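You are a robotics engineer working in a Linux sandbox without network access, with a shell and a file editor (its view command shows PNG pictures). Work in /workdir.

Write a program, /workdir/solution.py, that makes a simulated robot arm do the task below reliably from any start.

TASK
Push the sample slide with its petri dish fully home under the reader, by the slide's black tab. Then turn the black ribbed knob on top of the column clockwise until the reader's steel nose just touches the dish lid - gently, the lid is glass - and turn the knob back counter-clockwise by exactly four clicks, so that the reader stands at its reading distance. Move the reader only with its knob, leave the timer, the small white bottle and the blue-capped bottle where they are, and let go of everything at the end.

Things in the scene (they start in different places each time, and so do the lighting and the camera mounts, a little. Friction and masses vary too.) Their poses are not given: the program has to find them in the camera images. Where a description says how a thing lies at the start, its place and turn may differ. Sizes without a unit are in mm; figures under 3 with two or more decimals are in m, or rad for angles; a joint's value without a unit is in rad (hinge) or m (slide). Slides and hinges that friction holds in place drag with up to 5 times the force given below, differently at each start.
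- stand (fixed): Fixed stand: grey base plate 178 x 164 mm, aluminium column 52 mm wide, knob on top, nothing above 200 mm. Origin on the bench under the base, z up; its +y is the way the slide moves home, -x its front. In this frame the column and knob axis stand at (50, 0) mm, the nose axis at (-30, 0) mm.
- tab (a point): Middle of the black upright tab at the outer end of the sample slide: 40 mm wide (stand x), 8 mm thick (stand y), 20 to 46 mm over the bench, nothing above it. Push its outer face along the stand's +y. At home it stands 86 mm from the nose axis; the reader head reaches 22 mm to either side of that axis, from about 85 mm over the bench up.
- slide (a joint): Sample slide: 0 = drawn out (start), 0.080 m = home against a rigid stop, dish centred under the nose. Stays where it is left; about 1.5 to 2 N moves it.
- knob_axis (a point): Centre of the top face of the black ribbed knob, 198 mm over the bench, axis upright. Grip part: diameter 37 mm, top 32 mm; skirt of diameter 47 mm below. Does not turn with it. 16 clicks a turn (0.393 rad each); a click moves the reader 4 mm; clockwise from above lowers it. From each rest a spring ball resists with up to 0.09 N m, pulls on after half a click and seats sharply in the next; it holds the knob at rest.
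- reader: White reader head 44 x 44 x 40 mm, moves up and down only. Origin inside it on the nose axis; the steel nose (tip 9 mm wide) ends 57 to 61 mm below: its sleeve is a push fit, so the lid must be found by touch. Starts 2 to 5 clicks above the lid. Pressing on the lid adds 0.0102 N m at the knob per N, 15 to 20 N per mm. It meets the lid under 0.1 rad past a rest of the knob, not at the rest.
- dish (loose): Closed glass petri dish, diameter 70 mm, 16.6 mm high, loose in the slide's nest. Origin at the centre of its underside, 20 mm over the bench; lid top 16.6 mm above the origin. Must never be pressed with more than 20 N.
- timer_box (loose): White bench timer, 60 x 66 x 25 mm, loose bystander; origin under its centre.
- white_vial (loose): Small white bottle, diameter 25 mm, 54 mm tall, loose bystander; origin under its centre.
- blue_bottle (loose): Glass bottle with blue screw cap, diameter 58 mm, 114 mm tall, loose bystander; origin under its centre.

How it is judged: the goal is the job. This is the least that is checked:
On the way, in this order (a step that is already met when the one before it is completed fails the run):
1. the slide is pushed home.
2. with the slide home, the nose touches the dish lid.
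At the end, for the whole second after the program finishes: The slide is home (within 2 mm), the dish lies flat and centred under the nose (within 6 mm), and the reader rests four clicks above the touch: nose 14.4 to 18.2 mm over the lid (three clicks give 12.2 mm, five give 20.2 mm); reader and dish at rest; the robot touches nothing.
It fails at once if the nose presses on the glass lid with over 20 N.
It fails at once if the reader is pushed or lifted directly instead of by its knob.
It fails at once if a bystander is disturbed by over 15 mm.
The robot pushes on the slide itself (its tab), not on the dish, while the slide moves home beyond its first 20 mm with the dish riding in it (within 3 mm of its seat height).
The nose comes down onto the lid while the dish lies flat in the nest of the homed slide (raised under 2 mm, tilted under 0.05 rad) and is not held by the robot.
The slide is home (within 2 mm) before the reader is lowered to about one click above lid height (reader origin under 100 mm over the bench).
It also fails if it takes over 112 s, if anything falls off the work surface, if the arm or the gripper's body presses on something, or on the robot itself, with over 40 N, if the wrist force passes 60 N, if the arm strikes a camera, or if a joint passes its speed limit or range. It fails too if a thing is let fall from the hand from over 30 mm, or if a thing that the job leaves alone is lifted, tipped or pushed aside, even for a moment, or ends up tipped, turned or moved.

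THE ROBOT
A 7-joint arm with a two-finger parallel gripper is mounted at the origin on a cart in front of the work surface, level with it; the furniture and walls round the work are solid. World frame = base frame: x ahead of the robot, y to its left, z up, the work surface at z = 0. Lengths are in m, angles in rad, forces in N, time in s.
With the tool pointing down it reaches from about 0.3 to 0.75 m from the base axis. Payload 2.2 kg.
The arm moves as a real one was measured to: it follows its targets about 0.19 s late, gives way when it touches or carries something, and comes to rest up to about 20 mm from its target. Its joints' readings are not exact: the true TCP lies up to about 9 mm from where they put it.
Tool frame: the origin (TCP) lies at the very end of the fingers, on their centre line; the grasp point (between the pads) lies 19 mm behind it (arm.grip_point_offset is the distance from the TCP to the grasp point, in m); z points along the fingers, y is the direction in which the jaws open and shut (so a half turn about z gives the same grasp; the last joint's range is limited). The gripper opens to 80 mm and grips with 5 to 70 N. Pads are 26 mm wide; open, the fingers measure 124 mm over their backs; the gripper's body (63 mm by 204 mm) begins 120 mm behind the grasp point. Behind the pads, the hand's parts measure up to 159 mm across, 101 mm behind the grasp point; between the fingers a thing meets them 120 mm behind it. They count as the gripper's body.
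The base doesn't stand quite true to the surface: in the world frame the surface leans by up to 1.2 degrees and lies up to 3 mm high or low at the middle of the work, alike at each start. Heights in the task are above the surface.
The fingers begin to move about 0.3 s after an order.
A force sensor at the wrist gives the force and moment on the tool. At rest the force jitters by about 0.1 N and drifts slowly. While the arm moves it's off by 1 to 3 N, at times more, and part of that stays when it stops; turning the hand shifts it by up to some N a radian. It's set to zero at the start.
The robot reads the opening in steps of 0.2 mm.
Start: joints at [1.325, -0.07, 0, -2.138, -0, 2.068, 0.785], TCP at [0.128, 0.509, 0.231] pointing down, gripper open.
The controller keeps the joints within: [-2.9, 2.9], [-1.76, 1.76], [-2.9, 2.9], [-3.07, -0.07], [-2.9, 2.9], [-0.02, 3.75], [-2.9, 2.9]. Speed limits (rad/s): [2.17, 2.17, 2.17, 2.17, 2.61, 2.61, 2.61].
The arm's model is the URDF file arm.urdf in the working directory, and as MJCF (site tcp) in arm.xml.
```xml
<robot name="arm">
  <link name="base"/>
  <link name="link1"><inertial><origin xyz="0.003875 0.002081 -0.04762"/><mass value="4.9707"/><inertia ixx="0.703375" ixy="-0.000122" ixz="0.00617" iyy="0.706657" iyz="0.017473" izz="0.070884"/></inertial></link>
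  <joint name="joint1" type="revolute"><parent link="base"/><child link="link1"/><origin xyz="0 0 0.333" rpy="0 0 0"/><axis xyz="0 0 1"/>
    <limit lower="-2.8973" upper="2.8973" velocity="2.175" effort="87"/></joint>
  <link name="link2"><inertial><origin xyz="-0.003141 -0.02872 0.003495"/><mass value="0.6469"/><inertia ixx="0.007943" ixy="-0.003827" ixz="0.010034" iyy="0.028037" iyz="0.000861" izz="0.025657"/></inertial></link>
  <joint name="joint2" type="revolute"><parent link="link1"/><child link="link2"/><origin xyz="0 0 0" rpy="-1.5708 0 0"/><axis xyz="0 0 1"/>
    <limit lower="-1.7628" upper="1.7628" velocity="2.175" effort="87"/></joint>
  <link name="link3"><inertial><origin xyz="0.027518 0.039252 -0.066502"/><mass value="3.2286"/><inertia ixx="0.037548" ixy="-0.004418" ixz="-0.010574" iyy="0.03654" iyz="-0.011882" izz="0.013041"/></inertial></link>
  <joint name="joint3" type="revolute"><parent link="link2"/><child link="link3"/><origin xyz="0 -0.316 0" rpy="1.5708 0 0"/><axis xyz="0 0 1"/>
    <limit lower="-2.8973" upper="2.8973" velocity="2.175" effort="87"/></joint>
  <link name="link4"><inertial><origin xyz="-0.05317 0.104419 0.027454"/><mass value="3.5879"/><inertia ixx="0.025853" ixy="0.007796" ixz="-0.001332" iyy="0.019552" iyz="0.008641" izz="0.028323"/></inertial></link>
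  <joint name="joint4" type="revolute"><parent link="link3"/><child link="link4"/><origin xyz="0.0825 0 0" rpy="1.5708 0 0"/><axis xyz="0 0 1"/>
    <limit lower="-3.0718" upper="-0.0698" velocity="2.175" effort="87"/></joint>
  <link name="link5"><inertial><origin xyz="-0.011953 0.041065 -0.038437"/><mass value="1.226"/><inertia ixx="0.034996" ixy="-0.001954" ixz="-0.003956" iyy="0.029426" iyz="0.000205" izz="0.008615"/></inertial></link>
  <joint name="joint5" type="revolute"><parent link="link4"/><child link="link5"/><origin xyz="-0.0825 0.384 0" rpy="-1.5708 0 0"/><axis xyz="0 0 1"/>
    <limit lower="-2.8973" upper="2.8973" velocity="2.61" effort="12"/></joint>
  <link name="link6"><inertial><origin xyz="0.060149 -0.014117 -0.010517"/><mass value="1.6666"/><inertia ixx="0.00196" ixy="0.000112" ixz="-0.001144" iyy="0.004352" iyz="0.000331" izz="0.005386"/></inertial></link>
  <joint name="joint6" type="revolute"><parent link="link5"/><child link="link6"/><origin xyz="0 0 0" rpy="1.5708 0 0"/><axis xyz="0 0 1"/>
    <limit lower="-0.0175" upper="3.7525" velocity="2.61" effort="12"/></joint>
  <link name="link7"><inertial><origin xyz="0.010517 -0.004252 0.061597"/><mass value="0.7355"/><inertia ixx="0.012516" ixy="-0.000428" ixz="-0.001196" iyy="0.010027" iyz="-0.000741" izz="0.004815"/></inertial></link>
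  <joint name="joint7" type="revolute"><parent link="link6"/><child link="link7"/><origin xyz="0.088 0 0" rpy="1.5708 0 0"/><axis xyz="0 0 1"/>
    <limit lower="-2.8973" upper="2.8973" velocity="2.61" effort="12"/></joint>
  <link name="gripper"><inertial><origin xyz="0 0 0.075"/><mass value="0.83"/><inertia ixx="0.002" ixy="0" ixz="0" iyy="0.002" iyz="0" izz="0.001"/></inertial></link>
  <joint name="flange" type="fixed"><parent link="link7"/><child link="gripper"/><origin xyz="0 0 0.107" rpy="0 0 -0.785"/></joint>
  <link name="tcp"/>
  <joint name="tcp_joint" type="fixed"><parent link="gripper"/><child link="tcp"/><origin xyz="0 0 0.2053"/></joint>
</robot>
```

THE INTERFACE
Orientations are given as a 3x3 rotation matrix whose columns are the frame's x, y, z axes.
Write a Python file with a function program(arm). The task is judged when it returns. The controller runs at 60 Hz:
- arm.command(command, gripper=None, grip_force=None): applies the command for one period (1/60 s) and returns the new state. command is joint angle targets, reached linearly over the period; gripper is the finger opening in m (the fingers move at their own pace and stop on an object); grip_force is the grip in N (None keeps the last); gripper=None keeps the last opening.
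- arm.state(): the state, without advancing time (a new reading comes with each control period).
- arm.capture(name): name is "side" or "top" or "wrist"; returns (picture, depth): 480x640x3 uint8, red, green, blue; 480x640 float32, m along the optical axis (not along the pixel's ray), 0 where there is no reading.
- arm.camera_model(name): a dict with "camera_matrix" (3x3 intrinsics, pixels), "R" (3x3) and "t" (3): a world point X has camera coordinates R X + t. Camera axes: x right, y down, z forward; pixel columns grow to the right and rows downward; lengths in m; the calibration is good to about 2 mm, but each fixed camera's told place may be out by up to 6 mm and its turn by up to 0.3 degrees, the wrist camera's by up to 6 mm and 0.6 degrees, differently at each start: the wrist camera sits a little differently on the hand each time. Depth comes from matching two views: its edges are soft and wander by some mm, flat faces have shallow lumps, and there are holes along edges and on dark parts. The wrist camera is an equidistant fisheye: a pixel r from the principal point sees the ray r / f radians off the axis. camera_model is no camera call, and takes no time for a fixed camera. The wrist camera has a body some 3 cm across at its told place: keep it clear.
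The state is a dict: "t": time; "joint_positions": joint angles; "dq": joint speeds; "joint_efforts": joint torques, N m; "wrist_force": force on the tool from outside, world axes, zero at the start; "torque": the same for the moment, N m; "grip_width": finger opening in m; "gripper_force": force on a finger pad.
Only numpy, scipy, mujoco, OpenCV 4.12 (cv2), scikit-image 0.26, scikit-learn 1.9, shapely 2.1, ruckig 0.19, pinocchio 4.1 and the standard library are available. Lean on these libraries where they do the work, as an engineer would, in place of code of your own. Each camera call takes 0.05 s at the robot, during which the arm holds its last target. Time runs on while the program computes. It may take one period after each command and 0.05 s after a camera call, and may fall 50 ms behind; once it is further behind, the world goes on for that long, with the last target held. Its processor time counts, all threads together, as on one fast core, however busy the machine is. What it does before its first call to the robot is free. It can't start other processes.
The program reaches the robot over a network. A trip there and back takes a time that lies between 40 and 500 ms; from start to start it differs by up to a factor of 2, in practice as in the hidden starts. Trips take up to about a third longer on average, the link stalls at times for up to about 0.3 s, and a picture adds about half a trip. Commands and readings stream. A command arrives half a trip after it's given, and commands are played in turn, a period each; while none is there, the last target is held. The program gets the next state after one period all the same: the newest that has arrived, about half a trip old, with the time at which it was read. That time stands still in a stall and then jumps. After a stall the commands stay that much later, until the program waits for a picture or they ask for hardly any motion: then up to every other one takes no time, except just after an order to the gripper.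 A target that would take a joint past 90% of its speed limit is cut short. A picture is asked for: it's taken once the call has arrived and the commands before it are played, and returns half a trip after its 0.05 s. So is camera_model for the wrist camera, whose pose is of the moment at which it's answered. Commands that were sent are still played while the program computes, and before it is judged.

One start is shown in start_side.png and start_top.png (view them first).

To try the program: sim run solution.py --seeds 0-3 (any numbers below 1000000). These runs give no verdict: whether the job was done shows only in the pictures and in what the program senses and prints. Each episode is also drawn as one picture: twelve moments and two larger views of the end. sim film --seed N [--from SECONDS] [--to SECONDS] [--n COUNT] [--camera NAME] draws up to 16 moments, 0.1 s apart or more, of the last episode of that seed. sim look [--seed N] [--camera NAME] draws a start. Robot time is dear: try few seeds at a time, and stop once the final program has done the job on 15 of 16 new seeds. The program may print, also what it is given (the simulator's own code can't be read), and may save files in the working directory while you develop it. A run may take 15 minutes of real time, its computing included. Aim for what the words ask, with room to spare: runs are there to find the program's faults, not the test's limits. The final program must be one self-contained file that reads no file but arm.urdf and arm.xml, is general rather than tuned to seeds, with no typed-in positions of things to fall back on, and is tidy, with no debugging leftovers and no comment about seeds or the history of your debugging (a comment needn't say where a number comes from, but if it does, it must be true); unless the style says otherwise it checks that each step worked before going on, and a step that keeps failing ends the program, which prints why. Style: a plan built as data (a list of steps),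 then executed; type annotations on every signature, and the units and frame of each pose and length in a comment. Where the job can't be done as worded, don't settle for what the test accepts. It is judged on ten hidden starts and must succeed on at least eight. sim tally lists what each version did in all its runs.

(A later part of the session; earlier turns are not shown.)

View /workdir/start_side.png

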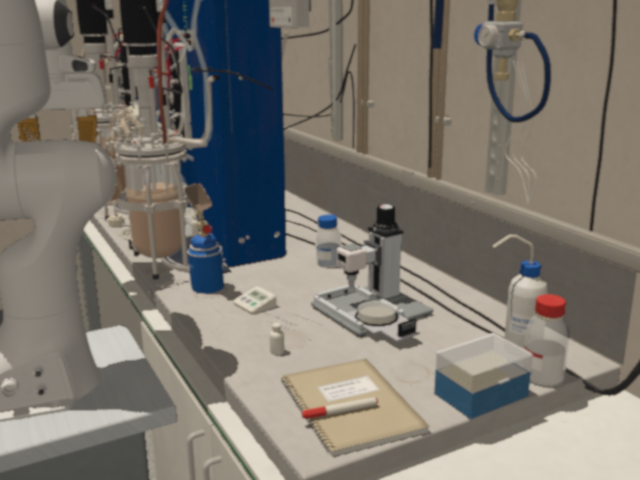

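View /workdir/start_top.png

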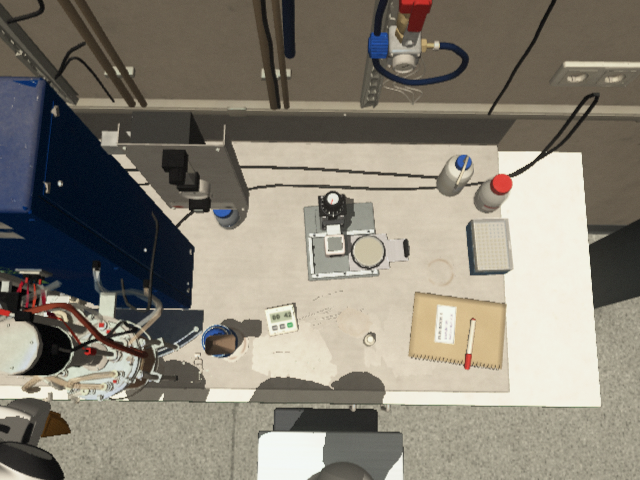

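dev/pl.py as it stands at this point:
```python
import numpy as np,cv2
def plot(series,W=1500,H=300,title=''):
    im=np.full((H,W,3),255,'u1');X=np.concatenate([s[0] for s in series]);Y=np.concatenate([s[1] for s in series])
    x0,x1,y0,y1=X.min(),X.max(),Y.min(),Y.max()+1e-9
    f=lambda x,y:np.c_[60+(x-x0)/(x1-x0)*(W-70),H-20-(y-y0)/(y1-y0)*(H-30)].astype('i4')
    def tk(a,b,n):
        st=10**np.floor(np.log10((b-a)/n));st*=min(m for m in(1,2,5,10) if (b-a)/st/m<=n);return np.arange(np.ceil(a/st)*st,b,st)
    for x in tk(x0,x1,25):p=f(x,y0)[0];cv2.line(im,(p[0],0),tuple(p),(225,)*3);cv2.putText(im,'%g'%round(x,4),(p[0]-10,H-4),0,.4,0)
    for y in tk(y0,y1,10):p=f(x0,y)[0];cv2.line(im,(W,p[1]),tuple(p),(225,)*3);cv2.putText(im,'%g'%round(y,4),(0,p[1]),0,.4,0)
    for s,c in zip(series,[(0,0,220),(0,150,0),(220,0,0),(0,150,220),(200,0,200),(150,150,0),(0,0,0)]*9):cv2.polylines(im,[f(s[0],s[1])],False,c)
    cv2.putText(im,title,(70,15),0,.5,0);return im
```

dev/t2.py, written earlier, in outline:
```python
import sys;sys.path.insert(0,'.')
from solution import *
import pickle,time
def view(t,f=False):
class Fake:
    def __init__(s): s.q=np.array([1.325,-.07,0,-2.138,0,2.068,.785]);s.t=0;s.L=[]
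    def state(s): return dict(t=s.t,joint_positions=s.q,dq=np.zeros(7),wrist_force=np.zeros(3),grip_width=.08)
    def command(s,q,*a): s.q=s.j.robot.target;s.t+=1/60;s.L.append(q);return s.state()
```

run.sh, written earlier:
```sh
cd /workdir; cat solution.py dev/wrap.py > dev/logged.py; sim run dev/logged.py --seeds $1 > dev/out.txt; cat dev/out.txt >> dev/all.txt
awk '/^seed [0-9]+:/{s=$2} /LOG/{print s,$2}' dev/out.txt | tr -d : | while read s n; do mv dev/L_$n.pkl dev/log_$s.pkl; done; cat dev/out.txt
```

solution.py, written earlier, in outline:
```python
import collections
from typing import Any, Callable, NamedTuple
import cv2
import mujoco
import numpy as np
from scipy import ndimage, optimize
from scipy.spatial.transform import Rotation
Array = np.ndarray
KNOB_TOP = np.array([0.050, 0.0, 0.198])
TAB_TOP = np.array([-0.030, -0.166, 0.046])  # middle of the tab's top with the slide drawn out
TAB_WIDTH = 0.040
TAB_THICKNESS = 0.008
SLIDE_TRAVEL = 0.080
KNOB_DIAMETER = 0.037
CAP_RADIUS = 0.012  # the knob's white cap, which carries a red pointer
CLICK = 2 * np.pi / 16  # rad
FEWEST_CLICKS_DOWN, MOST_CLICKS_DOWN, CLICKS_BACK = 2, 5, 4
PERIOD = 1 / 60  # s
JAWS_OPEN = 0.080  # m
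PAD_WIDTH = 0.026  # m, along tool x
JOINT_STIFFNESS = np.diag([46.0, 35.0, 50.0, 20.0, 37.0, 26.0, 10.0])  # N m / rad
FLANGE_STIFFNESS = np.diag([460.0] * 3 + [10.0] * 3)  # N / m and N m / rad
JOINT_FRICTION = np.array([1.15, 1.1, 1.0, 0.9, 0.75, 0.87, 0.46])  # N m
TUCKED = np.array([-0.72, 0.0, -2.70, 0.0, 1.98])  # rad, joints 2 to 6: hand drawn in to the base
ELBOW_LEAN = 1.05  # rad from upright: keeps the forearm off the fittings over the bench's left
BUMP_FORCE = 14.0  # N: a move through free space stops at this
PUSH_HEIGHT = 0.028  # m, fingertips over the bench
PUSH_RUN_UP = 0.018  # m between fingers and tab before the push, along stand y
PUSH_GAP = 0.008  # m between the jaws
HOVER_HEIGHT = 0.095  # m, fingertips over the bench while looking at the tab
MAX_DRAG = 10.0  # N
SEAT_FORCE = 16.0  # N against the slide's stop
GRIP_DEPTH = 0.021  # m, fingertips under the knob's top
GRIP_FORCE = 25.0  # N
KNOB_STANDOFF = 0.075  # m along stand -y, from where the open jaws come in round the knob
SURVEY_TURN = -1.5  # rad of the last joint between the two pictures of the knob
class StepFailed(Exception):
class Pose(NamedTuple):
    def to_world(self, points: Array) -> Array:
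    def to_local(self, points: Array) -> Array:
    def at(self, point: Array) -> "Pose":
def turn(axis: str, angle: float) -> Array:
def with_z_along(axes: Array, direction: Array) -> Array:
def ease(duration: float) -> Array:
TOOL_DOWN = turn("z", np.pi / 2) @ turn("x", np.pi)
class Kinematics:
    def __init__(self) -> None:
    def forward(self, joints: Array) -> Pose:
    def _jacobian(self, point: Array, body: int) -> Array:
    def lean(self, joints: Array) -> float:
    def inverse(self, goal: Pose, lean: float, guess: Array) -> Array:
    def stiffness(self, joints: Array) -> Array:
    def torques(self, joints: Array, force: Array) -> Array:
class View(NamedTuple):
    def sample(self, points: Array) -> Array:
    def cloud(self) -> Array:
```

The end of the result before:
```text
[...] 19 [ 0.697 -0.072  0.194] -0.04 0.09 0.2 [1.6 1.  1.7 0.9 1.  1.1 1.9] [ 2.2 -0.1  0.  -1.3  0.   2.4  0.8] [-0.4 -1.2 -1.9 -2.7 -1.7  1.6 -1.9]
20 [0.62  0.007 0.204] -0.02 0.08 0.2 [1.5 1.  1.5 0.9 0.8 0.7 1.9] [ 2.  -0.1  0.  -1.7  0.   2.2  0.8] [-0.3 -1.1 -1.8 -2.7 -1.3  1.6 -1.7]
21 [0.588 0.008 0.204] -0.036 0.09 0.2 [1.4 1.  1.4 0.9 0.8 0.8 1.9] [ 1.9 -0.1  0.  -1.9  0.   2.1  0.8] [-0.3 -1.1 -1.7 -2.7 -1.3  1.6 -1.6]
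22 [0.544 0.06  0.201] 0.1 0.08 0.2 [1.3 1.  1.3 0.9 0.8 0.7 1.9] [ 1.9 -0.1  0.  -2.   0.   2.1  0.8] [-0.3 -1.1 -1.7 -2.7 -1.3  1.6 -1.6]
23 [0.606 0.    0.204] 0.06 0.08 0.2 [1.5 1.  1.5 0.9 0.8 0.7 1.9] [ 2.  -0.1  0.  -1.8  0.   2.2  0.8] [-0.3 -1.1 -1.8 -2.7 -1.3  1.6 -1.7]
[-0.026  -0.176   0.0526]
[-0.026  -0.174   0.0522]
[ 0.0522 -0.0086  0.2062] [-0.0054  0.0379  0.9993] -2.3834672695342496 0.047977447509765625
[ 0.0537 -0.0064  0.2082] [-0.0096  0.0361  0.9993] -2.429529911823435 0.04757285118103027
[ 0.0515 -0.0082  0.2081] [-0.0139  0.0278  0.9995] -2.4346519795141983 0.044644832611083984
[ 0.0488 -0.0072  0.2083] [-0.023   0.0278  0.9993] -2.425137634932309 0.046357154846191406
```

```bash
cd /workdir; bash dev/run.sh 0-1; cat > dev/an2.py <<'E'
import sys;sys.path.insert(0,'.');sys.path.insert(0,'dev')
from solution import *;from pl import plot;import pickle
k=Kinematics();A=[];B=[]
for s in sys.argv[1:]:
    log,V,J=pickle.load(open(f'dev/log_{s}.pkl','rb'))
    def get(*tags):
        L=[l for l in log if l[0] in tags];g=lambda n:np.array([l[3][n] for l in L]);return g('t'),g('joint_positions'),g('wrist_force'),g('torque'),np.array([l[2] for l in L]),g('grip_width')
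    t,Q,F,M,C,w=get('push_slide_home');T=Pose(*J['tab']);P=T.to_local(np.array([k.forward(q).p for q in Q]))+[0,0,.046];F=F@T.R
    A.append(np.hstack([plot([(t,F[:,i]) for i in range(3)],900,title=s),plot([(t,P[:,i]) for i in range(3)],900)]))
    t,Q,F,M,C,w=get('grip_knob','lower_to_lid','back_off')
    if not len(t):continue
    z=-np.array([k.forward(q).R[:,2]@m for q,m in zip(Q,M)]);a=(Q[:,6]-J['first_rest'])
    B.append(np.vstack([np.hstack([plot([(a,z)],1100,350,title=s),plot([(t,z)],700,350)]),np.hstack([plot([(t,F[:,i]) for i in range(3)],700,220),plot([(t,a),(t,C[:,6]-J['first_rest'])],700,220),plot([(t,np.minimum(w,.04)*1e3)],400,220)])]))
cv2.imwrite('dev/a.png',np.vstack(A));cv2.imwrite('dev/b.png',np.vstack(B))
E
python3 dev/an2.py 0 1
```

View /workdir/dev/a.png

View /workdir/dev/b.png

```text
seed 0: ran (67.58 s, 0.07 s of it while the program computed)
  peaks (forces smoothed over 0.04 s; joint_speed as a share of its limit): {'wrist_N': 14.37, 'joint_speed': 0.73}
  printed:
      0.0 s  done: find the stand
      8.7 s  done: reach over the tab
      8.7 s  done: find the tab
    the slide moved 80.5 mm and stood against 14.3 N
     20.9 s  done: push the slide home
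     24.6 s  done: reach beside the knob
     24.6 s  done: find the knob
     36.1 s  done: centre the hand on the knob
     37.4 s  done: grip the knob
    2
     55.1 s  done: lower the reader onto the lid
     59.5 s  done: turn back four clicks
     64.7 s  done: let go
    13.986164883708096
     64.7 s  done: check the knob's setting
    rtt 0.22 settles  3.1mm/1.9s 3.7mm/1.6s 5.4mm/0.8s 1.6mm/4.6s
    LOG 421537
seed 1: ran (66.08 s, 0.15 s of it while the program computed)
  peaks (forces smoothed over 0.04 s; joint_speed as a share of its limit): {'wrist_N': 12.66, 'joint_speed': 0.73}
  printed:
      0.0 s  done: find the stand
      8.7 s  done: reach over the tab
      8.7 s  done: find the tab
    the slide moved 80.0 mm and stood against 12.3 N
     20.9 s  done: push the slide home
     24.4 s  done: reach beside the knob
     24.4 s  done: find the knob
     34.8 s  done: centre the hand on the knob
     35.9 s  done: grip the knob
    2
     54.0 s  done: lower the reader onto the lid
     58.4 s  done: turn back four clicks
     63.5 s  done: let go
    13.97938342773341
     63.5 s  done: check the knob's setting
    rtt 0.22 settles  2.9mm/1.8s 3.5mm/1.6s 4.6mm/0.7s 1.6mm/4.0s
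    LOG 320633
seed 0 drawn, picture: /workdir/pics/film_27_0.png
seed 1 drawn, picture: /workdir/pics/film_27_1.png
2 run
```

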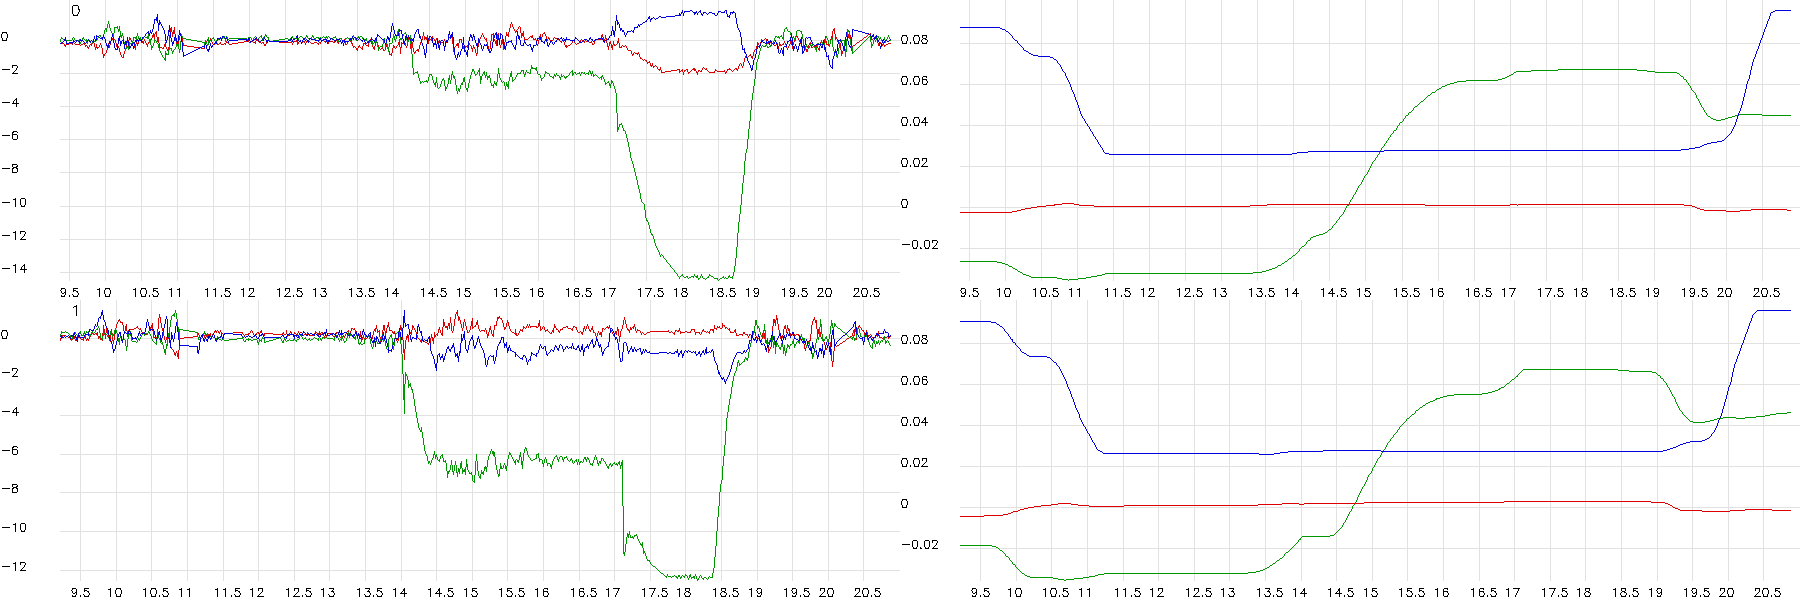

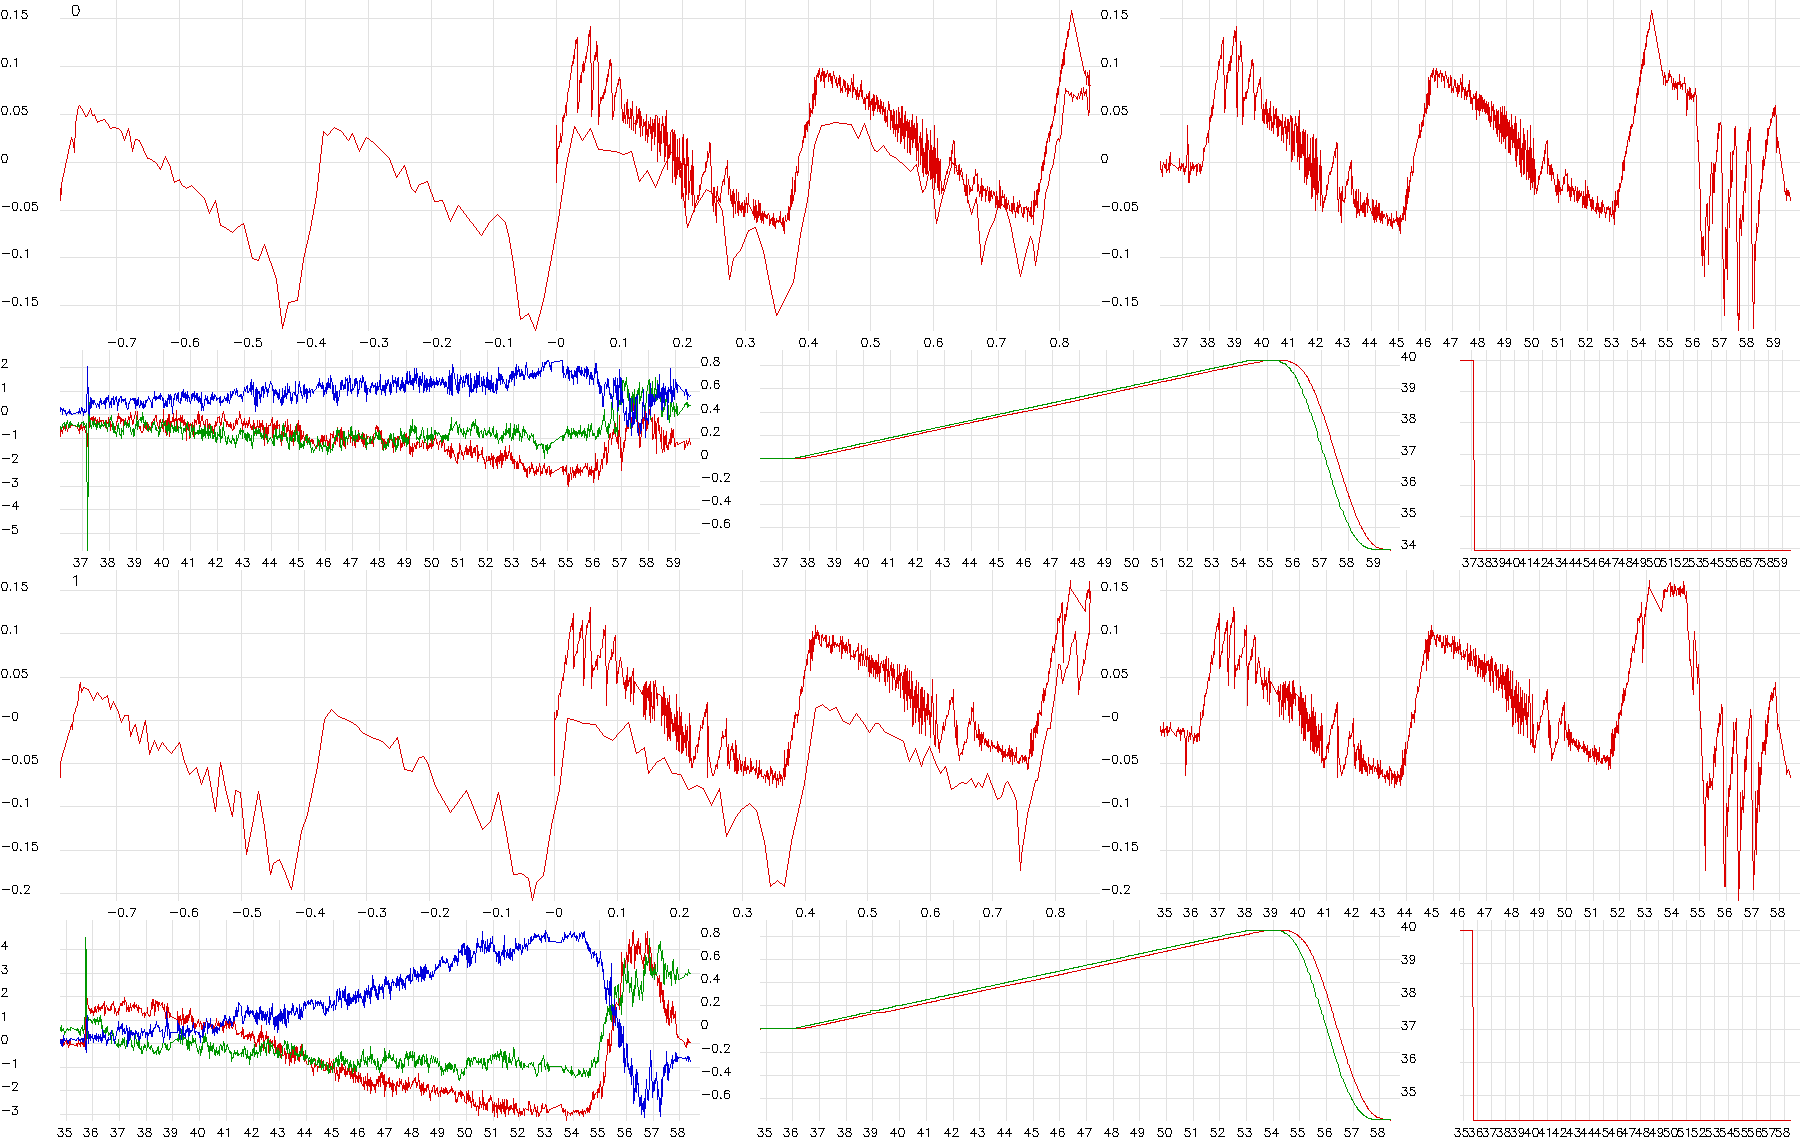

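```bash
cd /workdir; cat > dev/an3.py <<'E'
import sys;sys.path.insert(0,'.');sys.path.insert(0,'dev')
from solution import *;from pl import plot;import pickle
k=Kinematics();A=[]
log,V,J=pickle.load(open(f'dev/log_0.pkl','rb'))
L=[l for l in log if l[0]=='lower_to_lid'];g=lambda n:np.array([l[3][n] for l in L])
t,Q,M=g('t'),g('joint_positions'),g('torque');Mt=np.array([k.forward(q).R.T@m for q,m in zip(Q,M)]);m=t<47
A=[plot([(t[m],y[m])],1800,H,n) for y,n,H in [(-Mt[:,2],'mz',400),(g('dq')[:,6],'dq7',200),(g('joint_efforts')[:,6],'tau7',200),(g('gripper_force'),'gf',150),(Mt[:,0],'mx',200),(Mt[:,1],'my',200)]]
cv2.imwrite('dev/a.png',np.vstack(A))
from t2 import view
for s in (0,1):
  log,V,J=pickle.load(open(f'dev/log_{s}.pkl','rb'))
  for tag,n,d in V:
    if tag in('locate_knob','check_setting'):
        v=view(d,True);kn=find_knob(v,Pose(*J['knob']));c=kn.to_local(v.cloud())+KNOB_TOP;m=(abs(c[:,0]+.03)<.012)&(abs(c[:,1])<.012);print(s,tag,np.percentile(c[m,2],[10,50,90]).round(4),read_pointer(v,kn)/CLICK)
E
python3 dev/an3.py
```

View /workdir/dev/a.png

```text
0 locate_knob [0.1271 0.1281 0.129 ] -6.05483372814175
0 check_setting [0.1352 0.136  0.137 ] 7.93486145031406
1 locate_knob [0.1323 0.1332 0.134 ] -7.06049891134485
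1 check_setting [0.1404 0.1412 0.1421] 6.925134340687512
```

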